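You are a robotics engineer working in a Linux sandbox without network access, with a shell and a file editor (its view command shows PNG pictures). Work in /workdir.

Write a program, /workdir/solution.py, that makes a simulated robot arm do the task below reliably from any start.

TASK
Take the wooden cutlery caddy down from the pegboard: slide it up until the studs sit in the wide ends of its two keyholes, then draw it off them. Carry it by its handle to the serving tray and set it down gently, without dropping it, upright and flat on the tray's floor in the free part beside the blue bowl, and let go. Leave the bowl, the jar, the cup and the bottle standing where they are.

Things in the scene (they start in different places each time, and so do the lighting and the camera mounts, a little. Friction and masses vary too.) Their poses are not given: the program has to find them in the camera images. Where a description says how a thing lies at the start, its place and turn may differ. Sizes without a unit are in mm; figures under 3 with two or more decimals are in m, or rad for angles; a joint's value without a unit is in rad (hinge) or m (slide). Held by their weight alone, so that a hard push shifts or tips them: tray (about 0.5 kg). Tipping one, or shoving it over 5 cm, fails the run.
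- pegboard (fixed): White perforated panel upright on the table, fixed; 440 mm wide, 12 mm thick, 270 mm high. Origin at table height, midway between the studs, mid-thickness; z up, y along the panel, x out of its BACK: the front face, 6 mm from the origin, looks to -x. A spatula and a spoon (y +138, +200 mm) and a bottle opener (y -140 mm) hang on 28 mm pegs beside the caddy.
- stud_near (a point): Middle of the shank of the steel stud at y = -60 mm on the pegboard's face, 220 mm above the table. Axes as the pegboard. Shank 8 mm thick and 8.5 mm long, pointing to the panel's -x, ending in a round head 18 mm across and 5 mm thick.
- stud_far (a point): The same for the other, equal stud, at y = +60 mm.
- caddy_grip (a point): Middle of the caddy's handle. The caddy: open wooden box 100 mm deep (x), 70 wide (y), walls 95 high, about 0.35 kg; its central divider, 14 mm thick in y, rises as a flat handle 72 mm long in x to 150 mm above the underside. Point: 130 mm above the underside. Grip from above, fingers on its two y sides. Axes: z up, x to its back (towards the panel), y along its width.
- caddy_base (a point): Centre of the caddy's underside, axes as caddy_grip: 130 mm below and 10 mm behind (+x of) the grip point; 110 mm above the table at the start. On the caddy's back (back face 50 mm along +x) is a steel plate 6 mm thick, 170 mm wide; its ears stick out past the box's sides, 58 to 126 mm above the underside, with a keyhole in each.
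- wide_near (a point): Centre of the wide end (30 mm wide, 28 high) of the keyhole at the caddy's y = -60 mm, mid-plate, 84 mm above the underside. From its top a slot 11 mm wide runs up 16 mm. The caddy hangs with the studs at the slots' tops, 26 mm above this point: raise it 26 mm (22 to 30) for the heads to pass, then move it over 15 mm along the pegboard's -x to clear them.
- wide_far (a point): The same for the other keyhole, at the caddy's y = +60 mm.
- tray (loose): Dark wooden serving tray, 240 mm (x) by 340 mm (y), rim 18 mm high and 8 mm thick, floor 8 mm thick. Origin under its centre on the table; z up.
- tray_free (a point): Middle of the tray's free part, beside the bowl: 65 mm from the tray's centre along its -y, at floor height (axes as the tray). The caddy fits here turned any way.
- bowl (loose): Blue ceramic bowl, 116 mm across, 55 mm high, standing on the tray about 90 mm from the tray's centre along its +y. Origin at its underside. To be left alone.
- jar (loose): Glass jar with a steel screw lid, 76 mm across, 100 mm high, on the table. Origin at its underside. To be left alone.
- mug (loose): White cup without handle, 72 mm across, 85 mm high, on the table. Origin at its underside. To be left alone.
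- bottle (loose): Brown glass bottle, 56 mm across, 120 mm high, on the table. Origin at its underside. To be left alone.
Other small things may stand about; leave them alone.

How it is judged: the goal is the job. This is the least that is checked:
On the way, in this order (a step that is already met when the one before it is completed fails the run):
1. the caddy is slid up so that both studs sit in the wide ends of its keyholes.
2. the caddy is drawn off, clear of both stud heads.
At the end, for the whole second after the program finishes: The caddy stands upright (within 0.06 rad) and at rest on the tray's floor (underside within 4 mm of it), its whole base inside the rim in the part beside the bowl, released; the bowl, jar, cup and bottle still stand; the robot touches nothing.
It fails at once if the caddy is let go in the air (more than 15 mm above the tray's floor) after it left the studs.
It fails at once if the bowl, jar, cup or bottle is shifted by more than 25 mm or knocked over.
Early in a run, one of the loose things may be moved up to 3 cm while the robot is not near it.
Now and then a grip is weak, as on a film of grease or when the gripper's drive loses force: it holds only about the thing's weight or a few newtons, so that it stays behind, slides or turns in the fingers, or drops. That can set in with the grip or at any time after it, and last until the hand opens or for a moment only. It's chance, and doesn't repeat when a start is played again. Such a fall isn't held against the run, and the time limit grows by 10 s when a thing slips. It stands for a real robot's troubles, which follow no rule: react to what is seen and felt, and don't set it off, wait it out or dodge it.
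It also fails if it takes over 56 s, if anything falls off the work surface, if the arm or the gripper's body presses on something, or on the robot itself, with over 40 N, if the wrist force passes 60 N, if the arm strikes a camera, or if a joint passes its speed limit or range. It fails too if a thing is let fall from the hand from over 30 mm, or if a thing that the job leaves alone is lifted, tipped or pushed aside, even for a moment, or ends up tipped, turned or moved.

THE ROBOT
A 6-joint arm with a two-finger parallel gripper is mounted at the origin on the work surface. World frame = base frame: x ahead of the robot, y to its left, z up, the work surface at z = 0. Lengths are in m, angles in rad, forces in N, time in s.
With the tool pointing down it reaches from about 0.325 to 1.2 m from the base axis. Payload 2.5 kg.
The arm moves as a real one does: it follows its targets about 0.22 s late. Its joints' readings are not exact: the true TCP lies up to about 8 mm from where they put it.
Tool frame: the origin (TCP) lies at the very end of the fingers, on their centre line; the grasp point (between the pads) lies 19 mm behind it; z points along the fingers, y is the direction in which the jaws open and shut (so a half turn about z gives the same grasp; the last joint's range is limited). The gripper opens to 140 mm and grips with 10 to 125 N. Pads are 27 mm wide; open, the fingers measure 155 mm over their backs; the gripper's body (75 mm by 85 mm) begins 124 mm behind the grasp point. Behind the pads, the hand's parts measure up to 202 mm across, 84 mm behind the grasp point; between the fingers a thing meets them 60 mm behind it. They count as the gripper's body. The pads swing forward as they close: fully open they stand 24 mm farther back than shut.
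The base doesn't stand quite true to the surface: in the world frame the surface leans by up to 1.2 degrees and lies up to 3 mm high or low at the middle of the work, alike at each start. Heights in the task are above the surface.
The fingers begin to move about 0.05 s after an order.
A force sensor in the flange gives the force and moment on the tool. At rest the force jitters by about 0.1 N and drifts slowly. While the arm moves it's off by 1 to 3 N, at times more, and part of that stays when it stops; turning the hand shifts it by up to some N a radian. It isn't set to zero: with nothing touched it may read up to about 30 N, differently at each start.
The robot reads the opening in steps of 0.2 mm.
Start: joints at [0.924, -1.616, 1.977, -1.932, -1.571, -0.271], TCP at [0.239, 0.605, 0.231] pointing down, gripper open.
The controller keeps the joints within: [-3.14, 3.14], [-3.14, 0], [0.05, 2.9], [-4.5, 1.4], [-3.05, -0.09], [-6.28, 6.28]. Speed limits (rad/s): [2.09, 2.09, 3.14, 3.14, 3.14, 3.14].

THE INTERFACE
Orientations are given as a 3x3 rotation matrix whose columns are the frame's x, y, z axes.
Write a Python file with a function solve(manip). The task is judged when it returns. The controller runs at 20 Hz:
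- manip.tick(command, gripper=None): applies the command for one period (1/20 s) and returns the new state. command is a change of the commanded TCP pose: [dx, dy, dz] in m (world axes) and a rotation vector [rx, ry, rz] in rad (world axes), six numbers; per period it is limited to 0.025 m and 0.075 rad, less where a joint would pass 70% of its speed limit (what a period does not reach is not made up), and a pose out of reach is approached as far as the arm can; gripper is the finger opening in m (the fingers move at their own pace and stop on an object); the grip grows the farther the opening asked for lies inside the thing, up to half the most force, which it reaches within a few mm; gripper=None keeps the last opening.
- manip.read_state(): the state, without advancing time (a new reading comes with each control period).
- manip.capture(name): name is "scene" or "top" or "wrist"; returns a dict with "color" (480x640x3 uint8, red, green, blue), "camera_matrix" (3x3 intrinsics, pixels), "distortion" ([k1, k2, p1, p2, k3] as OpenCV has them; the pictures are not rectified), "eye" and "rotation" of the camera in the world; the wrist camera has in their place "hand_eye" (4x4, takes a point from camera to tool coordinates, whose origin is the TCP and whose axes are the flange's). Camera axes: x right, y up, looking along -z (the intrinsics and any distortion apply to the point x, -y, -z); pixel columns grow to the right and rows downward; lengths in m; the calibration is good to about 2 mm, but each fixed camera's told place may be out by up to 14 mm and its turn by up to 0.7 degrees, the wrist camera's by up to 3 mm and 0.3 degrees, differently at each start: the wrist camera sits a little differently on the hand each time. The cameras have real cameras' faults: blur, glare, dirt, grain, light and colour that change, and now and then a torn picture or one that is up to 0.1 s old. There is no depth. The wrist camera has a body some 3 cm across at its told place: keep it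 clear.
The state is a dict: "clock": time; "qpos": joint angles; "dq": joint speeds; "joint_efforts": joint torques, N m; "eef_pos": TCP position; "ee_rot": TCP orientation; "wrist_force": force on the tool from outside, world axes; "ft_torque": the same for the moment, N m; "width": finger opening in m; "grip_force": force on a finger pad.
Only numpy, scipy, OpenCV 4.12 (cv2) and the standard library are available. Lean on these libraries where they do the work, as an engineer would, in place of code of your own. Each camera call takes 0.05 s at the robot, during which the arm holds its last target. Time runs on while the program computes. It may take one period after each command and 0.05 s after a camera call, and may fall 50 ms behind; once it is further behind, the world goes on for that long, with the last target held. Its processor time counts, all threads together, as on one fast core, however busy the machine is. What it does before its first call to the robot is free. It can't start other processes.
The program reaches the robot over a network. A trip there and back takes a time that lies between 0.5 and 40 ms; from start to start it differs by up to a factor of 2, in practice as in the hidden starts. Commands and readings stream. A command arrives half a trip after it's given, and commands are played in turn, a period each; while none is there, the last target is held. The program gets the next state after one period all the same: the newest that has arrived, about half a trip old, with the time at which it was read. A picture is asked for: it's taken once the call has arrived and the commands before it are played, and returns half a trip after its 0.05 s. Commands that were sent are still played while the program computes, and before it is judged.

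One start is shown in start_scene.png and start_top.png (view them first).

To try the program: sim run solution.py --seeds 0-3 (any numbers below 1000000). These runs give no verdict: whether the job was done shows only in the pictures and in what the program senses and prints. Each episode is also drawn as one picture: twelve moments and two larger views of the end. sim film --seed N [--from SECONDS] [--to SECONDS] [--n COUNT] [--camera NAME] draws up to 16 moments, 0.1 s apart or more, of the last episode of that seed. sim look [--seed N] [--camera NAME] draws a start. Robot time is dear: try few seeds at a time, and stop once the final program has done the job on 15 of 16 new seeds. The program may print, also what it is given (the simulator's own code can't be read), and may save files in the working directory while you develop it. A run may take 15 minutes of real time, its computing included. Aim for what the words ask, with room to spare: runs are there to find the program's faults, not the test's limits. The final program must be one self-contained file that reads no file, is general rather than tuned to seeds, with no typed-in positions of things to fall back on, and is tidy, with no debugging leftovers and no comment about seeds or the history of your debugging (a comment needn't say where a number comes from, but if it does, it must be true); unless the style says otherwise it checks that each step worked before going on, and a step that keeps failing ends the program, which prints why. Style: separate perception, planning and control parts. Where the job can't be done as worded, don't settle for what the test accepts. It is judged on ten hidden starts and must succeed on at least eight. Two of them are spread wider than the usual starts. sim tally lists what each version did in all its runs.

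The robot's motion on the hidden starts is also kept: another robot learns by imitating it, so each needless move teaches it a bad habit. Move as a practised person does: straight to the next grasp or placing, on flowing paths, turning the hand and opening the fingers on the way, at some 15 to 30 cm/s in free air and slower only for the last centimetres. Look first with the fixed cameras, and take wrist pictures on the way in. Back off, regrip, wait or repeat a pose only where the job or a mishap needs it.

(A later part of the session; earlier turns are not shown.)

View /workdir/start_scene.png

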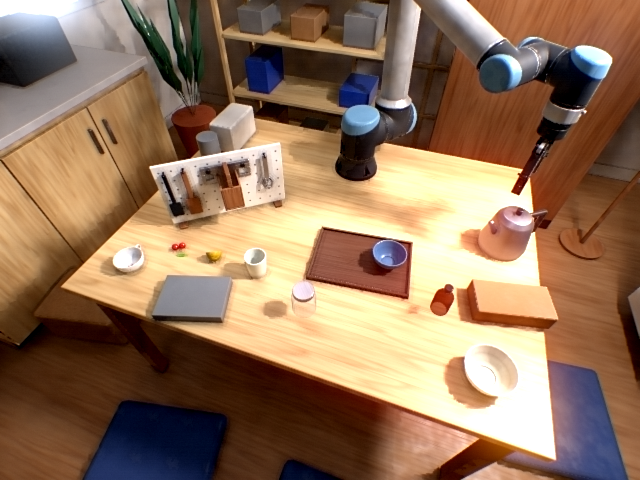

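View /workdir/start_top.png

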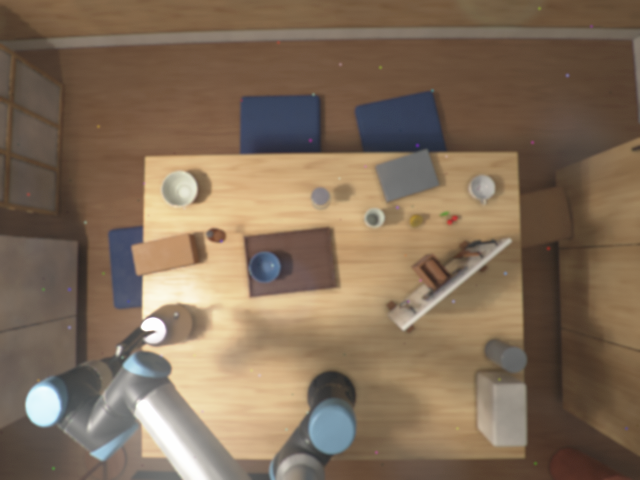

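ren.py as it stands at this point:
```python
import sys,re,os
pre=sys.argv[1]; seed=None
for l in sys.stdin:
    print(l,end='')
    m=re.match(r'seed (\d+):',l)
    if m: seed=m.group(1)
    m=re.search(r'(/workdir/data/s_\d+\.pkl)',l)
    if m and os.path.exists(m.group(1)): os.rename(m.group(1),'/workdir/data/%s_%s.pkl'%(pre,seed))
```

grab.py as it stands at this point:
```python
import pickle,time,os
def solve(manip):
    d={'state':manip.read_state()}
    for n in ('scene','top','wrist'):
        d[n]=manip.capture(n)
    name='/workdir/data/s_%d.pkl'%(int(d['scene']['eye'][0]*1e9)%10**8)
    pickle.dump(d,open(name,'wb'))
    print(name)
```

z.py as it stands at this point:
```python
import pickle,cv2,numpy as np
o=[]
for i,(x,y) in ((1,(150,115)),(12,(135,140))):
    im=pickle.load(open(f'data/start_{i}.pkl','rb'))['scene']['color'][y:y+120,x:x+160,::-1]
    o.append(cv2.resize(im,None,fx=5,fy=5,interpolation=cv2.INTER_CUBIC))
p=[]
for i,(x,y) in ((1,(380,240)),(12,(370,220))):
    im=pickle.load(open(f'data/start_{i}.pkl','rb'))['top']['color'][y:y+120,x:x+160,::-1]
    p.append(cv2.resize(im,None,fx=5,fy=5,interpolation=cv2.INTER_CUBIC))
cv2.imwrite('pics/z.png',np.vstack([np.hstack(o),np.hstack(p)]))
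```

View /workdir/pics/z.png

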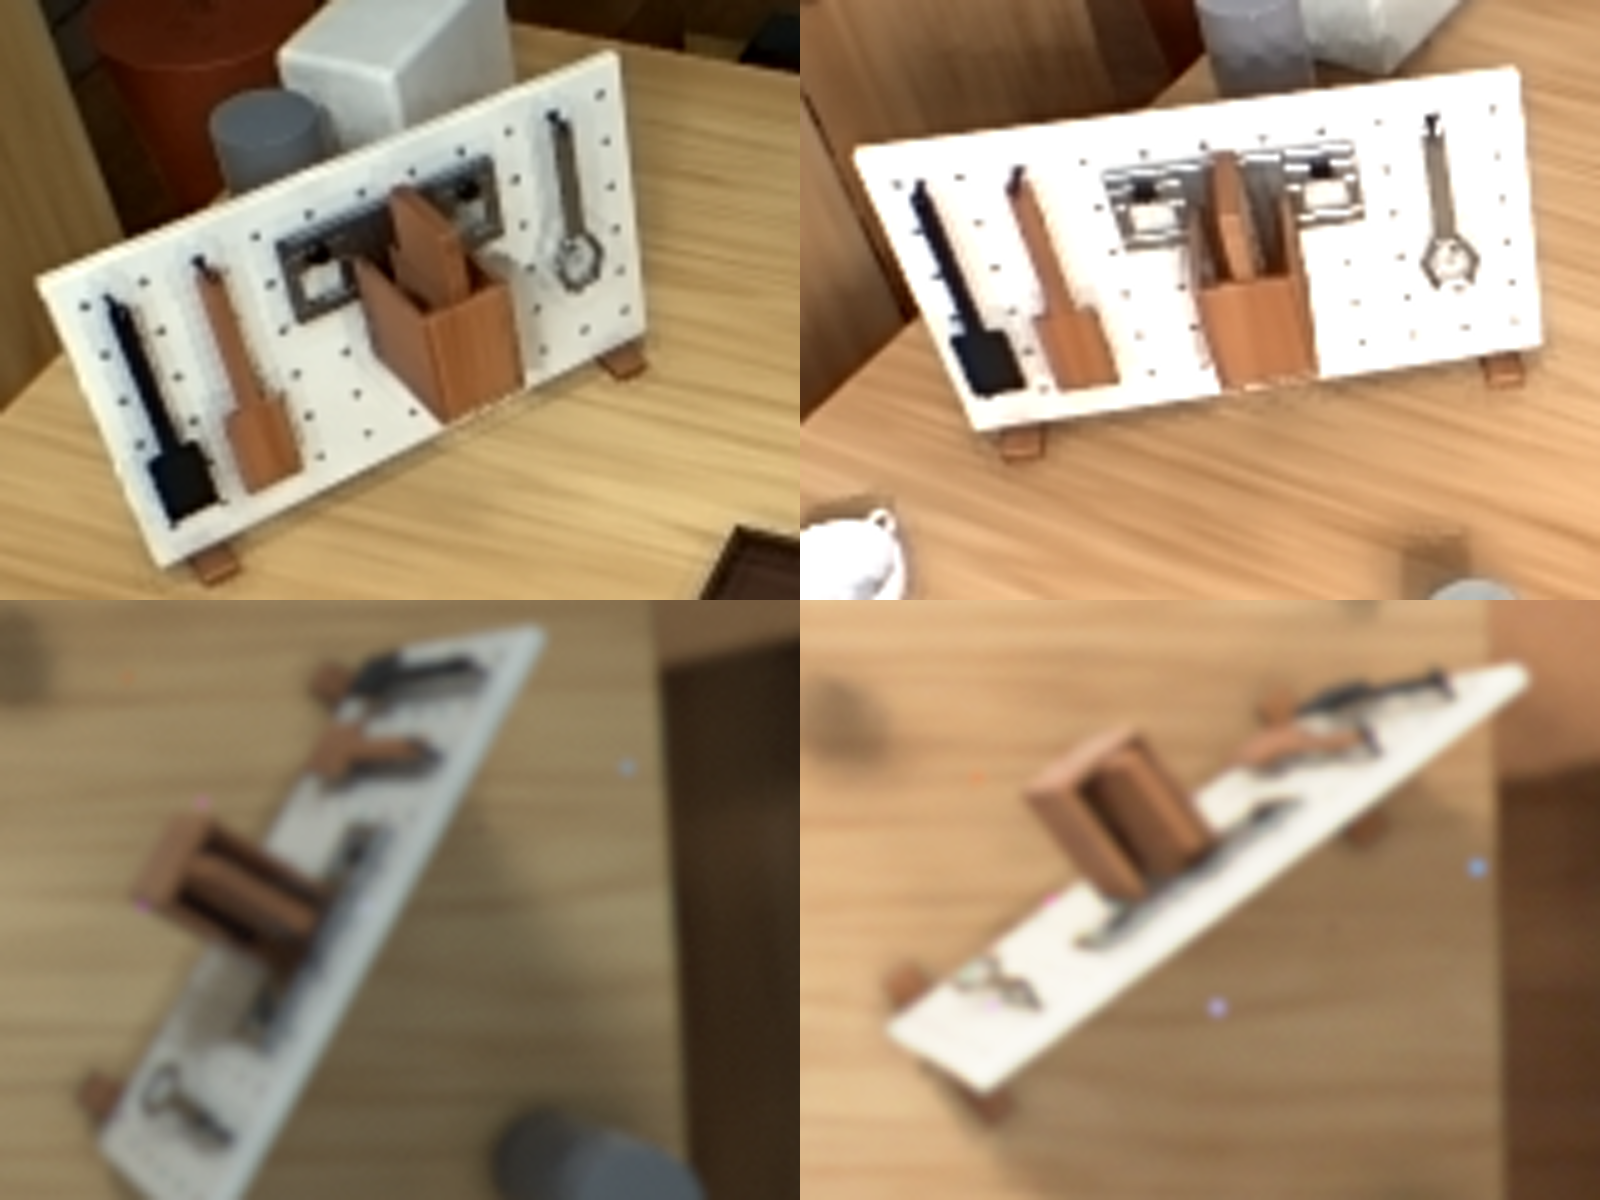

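```bash
cd /workdir; cat > proto.py <<'E'
import numpy as np, cv2, pickle, time
from scipy.spatial.transform import Rotation as Rot
cv2.setNumThreads(1)
def rz(a): return Rot.from_euler('z',a).as_matrix()
class View:
    def __init__(s,shot,state=None):
        s.color=shot['color'];s.K=shot['camera_matrix'];s.k=shot['distortion']
        if 'hand_eye' in shot:
            H=shot['hand_eye'];R=state['ee_rot']@H[:3,:3];s.eye=state['eef_pos']+state['ee_rot']@H[:3,3]
        else: R=shot['rotation'];s.eye=shot['eye']
        s.R=R*[1,-1,-1]
    def project(s,P):
        c=(P-s.eye)@s.R; z=np.maximum(c[...,2],0.02)
        x=c[...,0]/z;y=c[...,1]/z;r2=np.minimum(x*x+y*y,2.)
        f=1+r2*(s.k[0]+r2*(s.k[1]+r2*s.k[4]))
        return np.stack([s.K[0,0]*x*f+s.K[0,2],s.K[1,1]*y*f+s.K[1,2]],-1)
def features(v,sig):
    L=np.log(cv2.GaussianBlur(v.color.astype(np.float32),(0,0),sig)+12)
    return {'r':L[...,0].copy(),'b':L[...,2].copy(),'c':L[...,2]-L[...,0]}
def board_pairs():
    p=[];f=-6
    for y in np.linspace(-170,210,7):
        p.append(('b',(f,y,255),(6,y,300)))
    for y in (-170,-110,110,170,210):
        p.append(('b',(f,y,30),(f-25,y,0)))
    for z in (30,100,180,255):
        p.append(('b',(f,-182,z),(f,-220,z)));p.append(('b',(f,228,z),(f,262,z)))
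    for x in (-95,-65,-35):
        for y in(-20,20):
            p.append(('b',(f,np.sign(y)*105,255),(x,y,205)))
            p.append(('b',(f,np.sign(y)*90,100),(x,y,205)))
    for y in (-20,20):
        for z in (130,180): p.append(('b',(f,y,255),(-113,y,z)))
    for y in (138,200):
        for z in (60,100): p.append(('b',(f,100,z),(-20,y,z)))
    return p
def tray_pairs():
    p=[]
    for y in np.linspace(-145,145,6):
        for s in(-1,1): p.append(('r',(s*140,y,8),(s*102,y,8)))
    for x in np.linspace(-95,95,5):
        for s in(-1,1): p.append(('r',(x,s*190,8),(x,s*152,8)))
    for x in(-20,20):
        for y in(70,110): p.append(('c',(x,y,50),(x,-y,8)))
    return p
def volume(v,F,pairs,xs,ys,yaws,sc=0.25):
    st=xs[1]-xs[0]; m=int(0.3/st)
    gx=xs[0]+st*np.arange(-m,len(xs)+m);gy=ys[0]+st*np.arange(-m,len(ys)+m)
    G=np.stack(np.meshgrid(gx,gy,[0.],indexing='ij'),-1)[:,:,0].astype(np.float32)
    maps={}
    def mp(ch,z):
        if (ch,z) not in maps:
            uv=v.project(G+[0,0,z*1e-3]).astype(np.float32)
            maps[ch,z]=cv2.remap(F[ch],uv,None,cv2.INTER_LINEAR,borderMode=cv2.BORDER_REPLICATE)/sc
        return maps[ch,z]
    out=np.zeros((len(yaws),len(xs),len(ys)),np.float32)
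    for ch,a,b in pairs:
        A,B=mp(ch,a[2]),mp(ch,b[2])
        ia,ib=[np.rint((q[0]+1j*q[1])*1e-3/st*np.exp(1j*yaws))+m*(1+1j) for q in (a,b)]
        for o,i,j in zip(out,ia,ib):
            d=A[int(i.real):,int(i.imag):][:len(xs),:len(ys)]-B[int(j.real):,int(j.imag):][:len(xs),:len(ys)]
            o+=np.clip(d,-1,1,out=d)
    return out/len(pairs)
def find(views,pairs):
    xs=np.arange(0.1,1.05,0.0125);ys=np.arange(-0.8,0.8,0.0125);yaws=np.radians(np.arange(0,360,5))
    V=[volume(v,features(v,1.5),pairs,xs,ys,yaws) for v in views]
    T=sum(np.stack([cv2.dilate(s,np.ones((3,3))) for s in a])+0.2*a for a in V)/2.4
    k,i,j=np.unravel_index(T.argmax(),T.shape)
    T2=T.copy();T2[np.arange(k-5,k+6)%72,max(i-8,0):i+9,max(j-8,0):j+9]=-1
    return np.array([xs[i],ys[j],yaws[k]]),T.max(),T2.max(),[a[k,i-1:i+2,j-1:j+2].max() for a in V]
if __name__=='__main__':
  np.set_printoptions(precision=3,suppress=True)
  for i in range(16):
    d=pickle.load(open(f'data/start_{i}.pkl','rb'))
    vs=[View(d['scene']),View(d['top'])]
    t=time.process_time()
    b=find(vs,board_pairs());tr=find(vs,tray_pairs())
    print(i,b[0]*[1,1,57.3],np.array([b[1],b[2],*b[3]]),tr[0]*[1,1,57.3],np.array([tr[1],tr[2],*tr[3]]),round(time.process_time()-t,2))
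E
OMP_NUM_THREADS=1 python3 proto.py
```

```text
0 [  0.437  -0.475 210.015] [0.818 0.609 0.929 0.727] [  0.412   0.212 345.025] [0.995 0.698 1.    1.   ] 0.55
1 [  0.362  -0.388 240.018] [0.941 0.63  1.    0.892] [0.512 0.05  0.   ] [1.    0.692 1.    1.   ] 0.53
2 [  0.487  -0.338 215.016] [0.821 0.618 0.945 0.713] [  0.562   0.175 345.025] [0.989 0.756 0.977 1.   ] 0.53
3 [  0.375  -0.438 230.017] [0.885 0.733 0.987 0.793] [0.575 0.15  0.   ] [1.    0.764 1.    1.   ] 0.53
4 [  0.5    -0.35  210.015] [0.766 0.602 0.785 0.752] [0.475 0.1   0.   ] [1.    0.722 1.    1.   ] 0.53
5 [  0.425  -0.463 215.016] [0.921 0.664 1.    0.848] [  0.412   0.25  350.026] [1.    0.692 1.    1.   ] 0.53
6 [  0.462  -0.45  220.016] [0.744 0.632 0.781 0.706] [ 0.462  0.187 15.001] [1.    0.733 1.    1.   ] 0.56
7 [  0.362  -0.325 215.016] [0.87  0.63  0.981 0.784] [  0.45    0.225 355.026] [1.    0.708 1.    1.   ] 0.54
8 [  0.45   -0.363 235.017] [0.758 0.678 0.838 0.685] [  0.575   0.037 350.026] [1.    0.749 1.    1.   ] 0.53
9 [  0.425  -0.325 230.017] [0.898 0.608 1.    0.798] [  0.512   0.05  345.025] [1.    0.752 1.    1.   ] 0.53
10 [  0.45   -0.475 215.016] [0.886 0.631 0.986 0.787] [  0.562   0.25  355.026] [0.999 0.718 1.    1.   ] 0.54
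11 [  0.362  -0.35  215.016] [0.846 0.548 0.947 0.764] [0.412 0.075 0.   ] [0.937 0.654 1.    0.876] 0.52
12 [  0.487  -0.425 215.016] [0.952 0.65  1.    0.907] [0.45  0.237 5.   ] [0.996 0.739 1.    1.   ] 0.54
13 [  0.525  -0.338 220.016] [0.905 0.665 0.997 0.84 ] [0.55  0.287 5.   ] [1.   0.74 1.   1.  ] 0.52
14 [  0.462  -0.375 235.017] [0.937 0.641 1.    0.888] [  0.55    0.212 345.025] [1.    0.703 1.    1.   ] 0.53
15 [  0.425  -0.438 210.015] [0.936 0.681 0.998 0.874] [ 0.425  0.1   10.001] [1.    0.706 1.    1.   ] 0.52
```

```bash
cd /workdir; { sed '/^if __name__/,$d' proto.py; cat <<'E'
def solve(manip):
    log=[];shots=[]
    st=manip.read_state()
    d={'scene':manip.capture('scene'),'top':manip.capture('top')}
    vs=[View(d['scene']),View(d['top'])]
    b=find(vs,board_pairs())[0];tr=find(vs,tray_pairs())[0]
    d['b']=b;d['tr']=tr
    cur=[st['eef_pos'].copy(),Rot.from_matrix(st['ee_rot'])]
    def snap(tag):
        s0=manip.read_state();c=manip.capture('wrist');shots.append((tag,s0,c,manip.read_state(),len(log)))
    def go(p,R,T,g=None,every=0):
        p0,R0=cur;rv=(Rot.from_matrix(R)*R0.inv()).as_rotvec();n=int(T*20)
        for i in range(1,n+1):
            u=i/n;s=u**3*(10-15*u+6*u*u)
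            q=p0+(p-p0)*s;Q=Rot.from_rotvec(rv*s)*R0
            st=manip.tick(np.r_[q-cur[0],(Q*cur[1].inv()).as_rotvec()],g);cur[:]=[q,Q];log.append((q,Q.as_matrix(),st))
            if every and i%every==0: snap('mov')
        for i in range(12): log.append((cur[0],cur[1].as_matrix(),manip.tick(np.zeros(6),g)))
        snap('still')
    D=np.diag([1.,-1,-1]);Rb=rz(b[2]);o=np.array([b[0],b[1],0]);Rt=rz(b[2]+np.pi)@D
    go(np.array([tr[0],tr[1],0.36]),Rt,2.5,0.06)
    go(o+Rb@[-0.12,0,0.40],Rt,3,None,12)
    go(o+Rb@[-0.073,0,0.31],Rt,1.2)
    go(o+Rb@[-0.073,-0.06,0.32],Rot.from_rotvec(Rb[:,0]*0.45).as_matrix()@Rt,1.5)
    go(o+Rb@[-0.17,-0.0,0.30],Rot.from_rotvec(Rb[:,1]*-0.5).as_matrix()@Rt,1.8)
    d['log']=log;d['shots']=shots
    name='/workdir/data/s_%d.pkl'%(int(d['scene']['eye'][0]*1e9)%10**8)
    pickle.dump(d,open(name,'wb'));print(name)
E
} > probe.py; sim run probe.py --seeds 1 | python3 ren.py probe
cat > z.py <<'E'
import pickle,cv2,numpy as np
d=pickle.load(open('data/probe_1.pkl','rb'))
ims=[s[2]['color'][...,::-1] for s in d['shots']]
print([(s[0],round(s[1]['clock'],3),round(s[3]['clock'],3)) for s in d['shots']])
ims=(ims+[ims[0]*0]*3)[:12]
cv2.imwrite('pics/z.png',np.vstack([np.hstack(ims[i*3:i*3+3]) for i in range(4)]))
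E
python3 z.py
```

View /workdir/pics/z.png

```text
seed 1: ran (15.26 s, 0.11 s of it while the program computed)
  peaks (forces smoothed over 0.04 s; joint_speed as a share of its limit): {'wrist_N': 1.09, 'joint_speed': 0.47}
  printed:
    /workdir/data/s_73251365.pkl
seed 1 drawn, picture: /workdir/pics/film_17_1.png
1 run
[('still', 3.342, 3.408), ('mov', 4.008, 4.083), ('mov', 4.683, 4.75), ('mov', 5.35, 5.425), ('mov', 6.025, 6.092), ('mov', 6.692, 6.767), ('still', 7.367, 7.433), ('still', 9.233, 9.308), ('still', 11.408, 11.475), ('still', 13.875, 13.95)]
```

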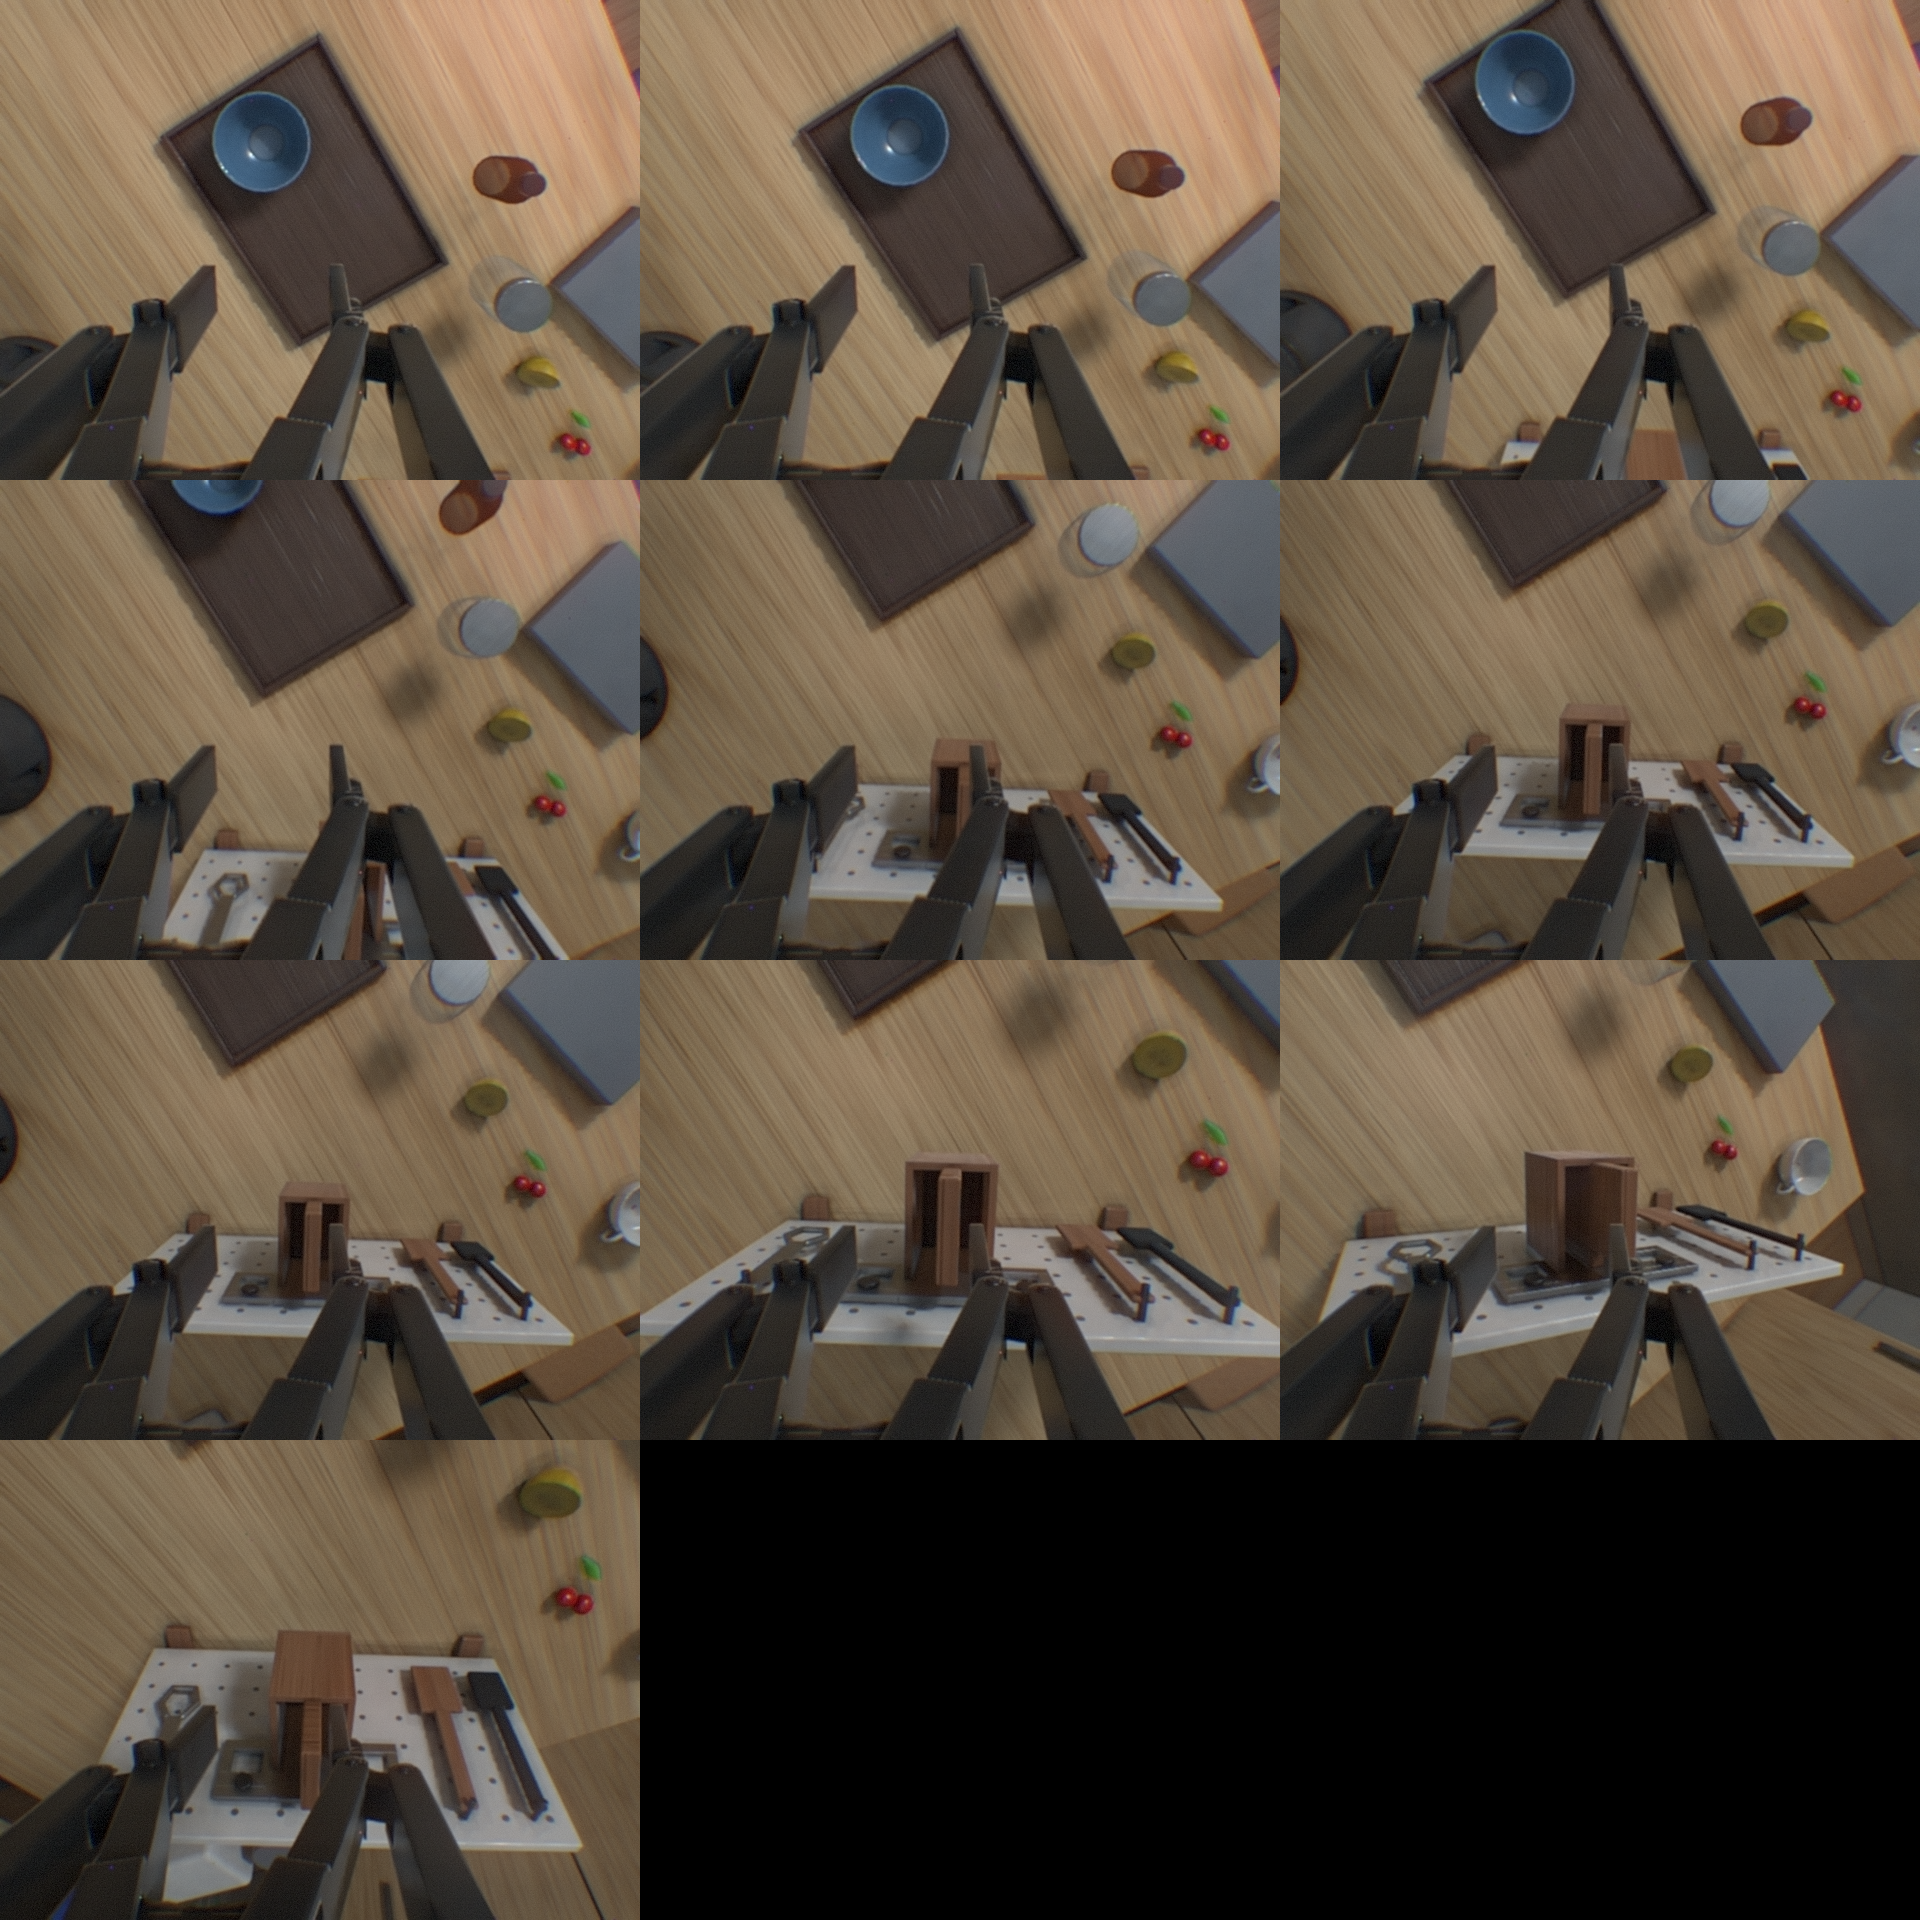

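```bash
cd /workdir; cat > z.py <<'E'
import pickle,cv2,numpy as np
d=pickle.load(open('data/probe_1.pkl','rb'))
ims=[s[2]['color'][...,::-1] for s in d['shots']]
o=[cv2.resize(cv2.convertScaleAbs(ims[i][170:410,x:x+260],alpha=1.5),None,fx=3,fy=3,interpolation=cv2.INTER_CUBIC) for i,x in((6,180),(7,180),(8,190),(9,180))]
cv2.imwrite('pics/z.png',np.vstack([np.hstack(o[:2]),np.hstack(o[2:])]))
np.set_printoptions(precision=4,suppress=True,linewidth=200)
for k,(q,Q,s) in enumerate(d['log'][:150]):
    if k%2==0: print(k,round(s['clock'],3),q,s['eef_pos'],s['wrist_force'].round(2),s['ft_torque'].round(2),round(s['width'],4))
E
python3 z.py; python3 -c "import matplotlib; print(matplotlib.__version__)"
```

View /workdir/pics/z.png

```text
0 0.292 [0.2386 0.6046 0.2312] [0.2386 0.6047 0.2312] [  2.2  -14.49  -6.55] [-0.17  0.06 -0.18] 0.1399
2 0.392 [0.2391 0.6036 0.2315] [0.2386 0.6046 0.2312] [  2.22 -14.35  -6.96] [-0.15  0.05 -0.18] 0.1219
4 0.492 [0.2409 0.5999 0.2323] [0.2388 0.6043 0.2313] [  2.19 -14.16  -6.82] [-0.13  0.07 -0.18] 0.0968
6 0.592 [0.2446 0.5925 0.234 ] [0.2395 0.6028 0.2316] [  2.02 -13.87  -6.85] [-0.1   0.09 -0.18] 0.0717
8 0.692 [0.2505 0.5804 0.2368] [0.2413 0.599  0.2325] [  1.86 -13.41  -7.27] [-0.08  0.09 -0.17] 0.06
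10 0.792 [0.259  0.5634 0.2408] [0.2449 0.592  0.2341] [  1.71 -13.04  -6.7 ] [-0.06  0.11 -0.17] 0.06
12 0.892 [0.2699 0.5412 0.2459] [0.2505 0.5808 0.2367] [  1.85 -13.42  -6.78] [-0.05  0.11 -0.18] 0.06
14 0.992 [0.2832 0.5142 0.2522] [0.2586 0.565  0.2405] [  1.96 -13.37  -6.8 ] [-0.04  0.11 -0.17] 0.06
16 1.092 [0.2988 0.4827 0.2595] [0.2691 0.5445 0.2455] [  0.78 -12.76  -6.56] [-0.05  0.11 -0.18] 0.06
18 1.192 [0.3162 0.4474 0.2677] [0.2822 0.5192 0.2515] [  1.18 -13.39  -7.37] [-0.05  0.1  -0.17] 0.06
20 1.292 [0.3351 0.4091 0.2766] [0.2974 0.4894 0.2586] [  1.56 -13.52  -5.4 ] [-0.06  0.1  -0.18] 0.06
22 1.392 [0.3551 0.3687 0.286 ] [0.3146 0.4559 0.2665] [  2.72 -13.17  -6.92] [-0.09  0.09 -0.18] 0.06
24 1.492 [0.3755 0.3273 0.2956] [0.3334 0.4193 0.2751] [  1.57 -13.32  -6.36] [-0.1   0.08 -0.17] 0.06
26 1.592 [0.396  0.2859 0.3052] [0.3531 0.3804 0.284 ] [  0.8  -12.24  -7.67] [-0.14  0.07 -0.18] 0.06
28 1.692 [0.4159 0.2455 0.3146] [0.3733 0.3403 0.2933] [  1.43 -14.51  -6.79] [-0.15  0.05 -0.18] 0.06
30 1.792 [0.4348 0.2072 0.3235] [0.3934 0.2999 0.3026] [  0.26 -13.16  -5.99] [-0.19  0.05 -0.17] 0.06
32 1.892 [0.4523 0.1719 0.3317] [0.413  0.2602 0.3117] [  1.4  -14.74  -5.34] [-0.21  0.03 -0.19] 0.06
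34 1.992 [0.4678 0.1405 0.339 ] [0.4315 0.2222 0.3205] [  1.51 -14.46  -6.62] [-0.23  0.02 -0.18] 0.06
36 2.092 [0.4812 0.1134 0.3453] [0.4486 0.1868 0.3286] [  2.59 -14.79  -6.97] [-0.25  0.02 -0.18] 0.06
38 2.192 [0.4921 0.0913 0.3504] [0.4639 0.1546 0.3361] [  3.11 -13.55  -7.15] [-0.27  0.01 -0.19] 0.06
40 2.292 [0.5005 0.0742 0.3544] [0.4772 0.1265 0.3426] [  3.1  -14.55  -5.68] [-0.28  0.01 -0.19] 0.06
42 2.392 [0.5065 0.0622 0.3572] [0.4882 0.103  0.348 ] [  2.41 -14.92  -5.66] [-0.29  0.   -0.19] 0.06
44 2.492 [0.5102 0.0547 0.3589] [0.4969 0.0842 0.3523] [  1.99 -14.62  -6.56] [-0.29  0.01 -0.18] 0.06
46 2.592 [0.512  0.0511 0.3597] [0.5033 0.0702 0.3554] [  1.82 -14.41  -6.69] [-0.29  0.01 -0.19] 0.06
48 2.692 [0.5125 0.05   0.36  ] [0.5076 0.0608 0.3576] [  1.69 -15.31  -6.22] [-0.26  0.02 -0.19] 0.06
50 2.792 [0.5125 0.05   0.36  ] [0.5102 0.0552 0.3589] [  1.41 -14.73  -6.29] [-0.24  0.03 -0.18] 0.06
52 2.892 [0.5125 0.05   0.36  ] [0.5115 0.0523 0.3595] [  1.15 -14.82  -6.37] [-0.21  0.05 -0.19] 0.06
54 2.992 [0.5125 0.05   0.36  ] [0.5121 0.051  0.3598] [  0.99 -14.82  -6.61] [-0.19  0.06 -0.19] 0.06
56 3.092 [0.5125 0.05   0.36  ] [0.5123 0.0504 0.3599] [  1.16 -14.32  -6.59] [-0.18  0.05 -0.19] 0.06
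58 3.192 [0.5125 0.05   0.36  ] [0.5124 0.0502 0.36  ] [  1.38 -14.57  -6.79] [-0.18  0.06 -0.18] 0.06
60 3.292 [0.5125 0.05   0.36  ] [0.5125 0.0501 0.36  ] [  1.58 -14.2   -6.71] [-0.18  0.06 -0.19] 0.06
62 3.458 [0.5125 0.05   0.36  ] [0.5125 0.05   0.36  ] [  1.22 -14.69  -6.42] [-0.17  0.06 -0.18] 0.06
64 3.558 [0.5124 0.0496 0.36  ] [0.5125 0.05   0.36  ] [  1.33 -14.55  -6.59] [-0.18  0.06 -0.19] 0.06
66 3.658 [0.512  0.0483 0.3602] [0.5124 0.0499 0.36  ] [  1.17 -14.48  -6.87] [-0.17  0.06 -0.18] 0.06
68 3.758 [0.5113 0.0456 0.3605] [0.5123 0.0493 0.3601] [  1.38 -14.22  -7.24] [-0.17  0.06 -0.19] 0.06
70 3.858 [0.5101 0.0411 0.3611] [0.512  0.048  0.3602] [  1.34 -14.02  -6.94] [-0.15  0.05 -0.19] 0.06
72 3.958 [0.5084 0.0347 0.3618] [0.5113 0.0454 0.3605] [  1.12 -14.14  -7.04] [-0.14  0.06 -0.19] 0.06
74 4.133 [0.5061 0.0261 0.3629] [0.5092 0.0374 0.3615] [  1.62 -14.96  -6.68] [-0.23  0.08 -0.2 ] 0.06
76 4.233 [0.5032 0.0155 0.3641] [0.5079 0.0328 0.3621] [  1.84 -14.65  -6.98] [-0.13  0.05 -0.19] 0.06
78 4.333 [0.4997 0.0027 0.3657] [0.5061 0.026  0.3629] [  1.3  -14.32  -6.31] [-0.12  0.05 -0.19] 0.06
80 4.433 [ 0.4958 -0.012   0.3674] [0.5036 0.0166 0.364 ] [  1.7  -14.48  -6.5 ] [-0.13  0.05 -0.19] 0.06
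82 4.533 [ 0.4913 -0.0284  0.3694] [0.5006 0.0049 0.3654] [  1.94 -14.01  -6.48] [-0.13  0.05 -0.19] 0.06
84 4.633 [ 0.4865 -0.0464  0.3716] [ 0.4969 -0.009   0.3671] [  2.89 -14.12  -6.66] [-0.14  0.05 -0.19] 0.06
86 4.8 [ 0.4813 -0.0656  0.3739] [ 0.49   -0.0353  0.3703] [  1.52 -15.46  -6.06] [-0.33  0.09 -0.2 ] 0.06
88 4.9 [ 0.4759 -0.0857  0.3763] [ 0.4863 -0.0485  0.3718] [  1.31 -13.89  -6.62] [-0.12  0.05 -0.18] 0.06
90 5.0 [ 0.4703 -0.1064  0.3788] [ 0.4823 -0.0638  0.3737] [  0.82 -14.74  -6.09] [-0.12  0.05 -0.19] 0.06
92 5.1 [ 0.4647 -0.1272  0.3812] [ 0.4776 -0.0816  0.3758] [  1.84 -13.64  -6.81] [-0.14  0.05 -0.19] 0.06
94 5.2 [ 0.4591 -0.1479  0.3837] [ 0.4725 -0.101   0.3781] [  1.41 -14.19  -6.52] [-0.17  0.05 -0.2 ] 0.06
96 5.3 [ 0.4537 -0.168   0.3861] [ 0.4671 -0.1211  0.3805] [  1.12 -15.13  -6.22] [-0.18  0.06 -0.19] 0.06
98 5.475 [ 0.4485 -0.1872  0.3884] [ 0.4579 -0.1553  0.3846] [  1.11 -15.97  -6.71] [-0.39  0.12 -0.19] 0.06
100 5.575 [ 0.4437 -0.2051  0.3906] [ 0.4538 -0.1695  0.3863] [  2.15 -14.41  -6.64] [-0.15  0.06 -0.2 ] 0.06
102 5.675 [ 0.4392 -0.2216  0.3926] [ 0.4498 -0.1844  0.3881] [  1.89 -13.92  -6.78] [-0.17  0.06 -0.19] 0.06
104 5.775 [ 0.4353 -0.2363  0.3943] [ 0.4455 -0.2003  0.39  ] [  1.25 -13.98  -6.91] [-0.2   0.07 -0.19] 0.06
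106 5.875 [ 0.4318 -0.249   0.3959] [ 0.4413 -0.216   0.3919] [  1.33 -14.66  -6.61] [-0.22  0.07 -0.19] 0.06
108 5.975 [ 0.4289 -0.2597  0.3971] [ 0.4373 -0.2306  0.3937] [  0.14 -15.13  -6.87] [-0.23  0.08 -0.19] 0.06
110 6.142 [ 0.4266 -0.2683  0.3982] [ 0.4316 -0.251   0.3961] [  1.28 -14.98  -6.51] [-0.32  0.1  -0.18] 0.06
112 6.242 [ 0.4249 -0.2747  0.3989] [ 0.4293 -0.259   0.397 ] [  1.31 -14.27  -6.16] [-0.21  0.07 -0.19] 0.06
114 6.342 [ 0.4237 -0.2792  0.3995] [ 0.4274 -0.2659  0.3979] [  0.79 -14.73  -7.11] [-0.21  0.08 -0.19] 0.06
116 6.442 [ 0.423  -0.2819  0.3998] [ 0.4257 -0.2719  0.3986] [  1.85 -14.45  -6.64] [-0.22  0.07 -0.19] 0.06
118 6.542 [ 0.4226 -0.2832  0.4   ] [ 0.4245 -0.2766  0.3992] [  1.46 -14.39  -6.71] [-0.23  0.07 -0.19] 0.06
120 6.642 [ 0.4225 -0.2836  0.4   ] [ 0.4235 -0.2798  0.3995] [  1.51 -14.81  -6.46] [-0.22  0.08 -0.19] 0.06
122 6.817 [ 0.4225 -0.2836  0.4   ] [ 0.4228 -0.2826  0.3999] [  1.6  -14.49  -6.91] [-0.21  0.07 -0.19] 0.06
124 6.917 [ 0.4225 -0.2836  0.4   ] [ 0.4226 -0.2832  0.3999] [  1.38 -14.34  -6.84] [-0.2   0.07 -0.19] 0.06
126 7.017 [ 0.4225 -0.2836  0.4   ] [ 0.4226 -0.2834  0.4   ] [  2.   -14.44  -6.4 ] [-0.2   0.06 -0.2 ] 0.06
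128 7.117 [ 0.4225 -0.2836  0.4   ] [ 0.4225 -0.2835  0.4   ] [  1.51 -14.46  -6.5 ] [-0.19  0.07 -0.19] 0.06
130 7.217 [ 0.4225 -0.2836  0.4   ] [ 0.4225 -0.2835  0.4   ] [  1.8  -14.22  -6.47] [-0.19  0.07 -0.2 ] 0.06
132 7.317 [ 0.4225 -0.2836  0.4   ] [ 0.4225 -0.2836  0.4   ] [  1.78 -14.69  -6.36] [-0.19  0.06 -0.19] 0.06
134 7.483 [ 0.4225 -0.2836  0.3999] [ 0.4225 -0.2836  0.4   ] [  1.65 -14.47  -6.55] [-0.19  0.06 -0.19] 0.06
136 7.583 [ 0.4221 -0.2842  0.3986] [ 0.4225 -0.2836  0.4   ] [  1.63 -14.72  -6.48] [-0.18  0.07 -0.19] 0.06
138 7.683 [ 0.421  -0.2862  0.3942] [ 0.4224 -0.2838  0.3996] [  1.86 -14.95  -6.08] [-0.18  0.06 -0.2 ] 0.06
140 7.783 [ 0.4189 -0.2898  0.3863] [ 0.4219 -0.2847  0.3978] [  1.61 -15.07  -5.69] [-0.17  0.05 -0.2 ] 0.06
142 7.883 [ 0.416  -0.2948  0.3752] [ 0.4209 -0.2866  0.3936] [  1.73 -14.58  -6.13] [-0.16  0.05 -0.2 ] 0.06
144 7.983 [ 0.4126 -0.3008  0.362 ] [ 0.4191 -0.2898  0.3866] [  1.54 -14.64  -5.15] [-0.15  0.05 -0.2 ] 0.06
146 8.083 [ 0.4089 -0.3071  0.348 ] [ 0.4166 -0.2943  0.3767] [  1.29 -14.49  -5.7 ] [-0.16  0.06 -0.19] 0.06
148 8.183 [ 0.4055 -0.3131  0.3348] [ 0.4135 -0.2997  0.3649] [  1.61 -14.78  -6.49] [-0.18  0.06 -0.19] 0.06
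Traceback (most recent call last):
  File "<string>", line 1, in <module>
    import matplotlib; print(matplotlib.__version__)
    ^^^^^^^^^^^^^^^^^
ModuleNotFoundError: No module named 'matplotlib'
```

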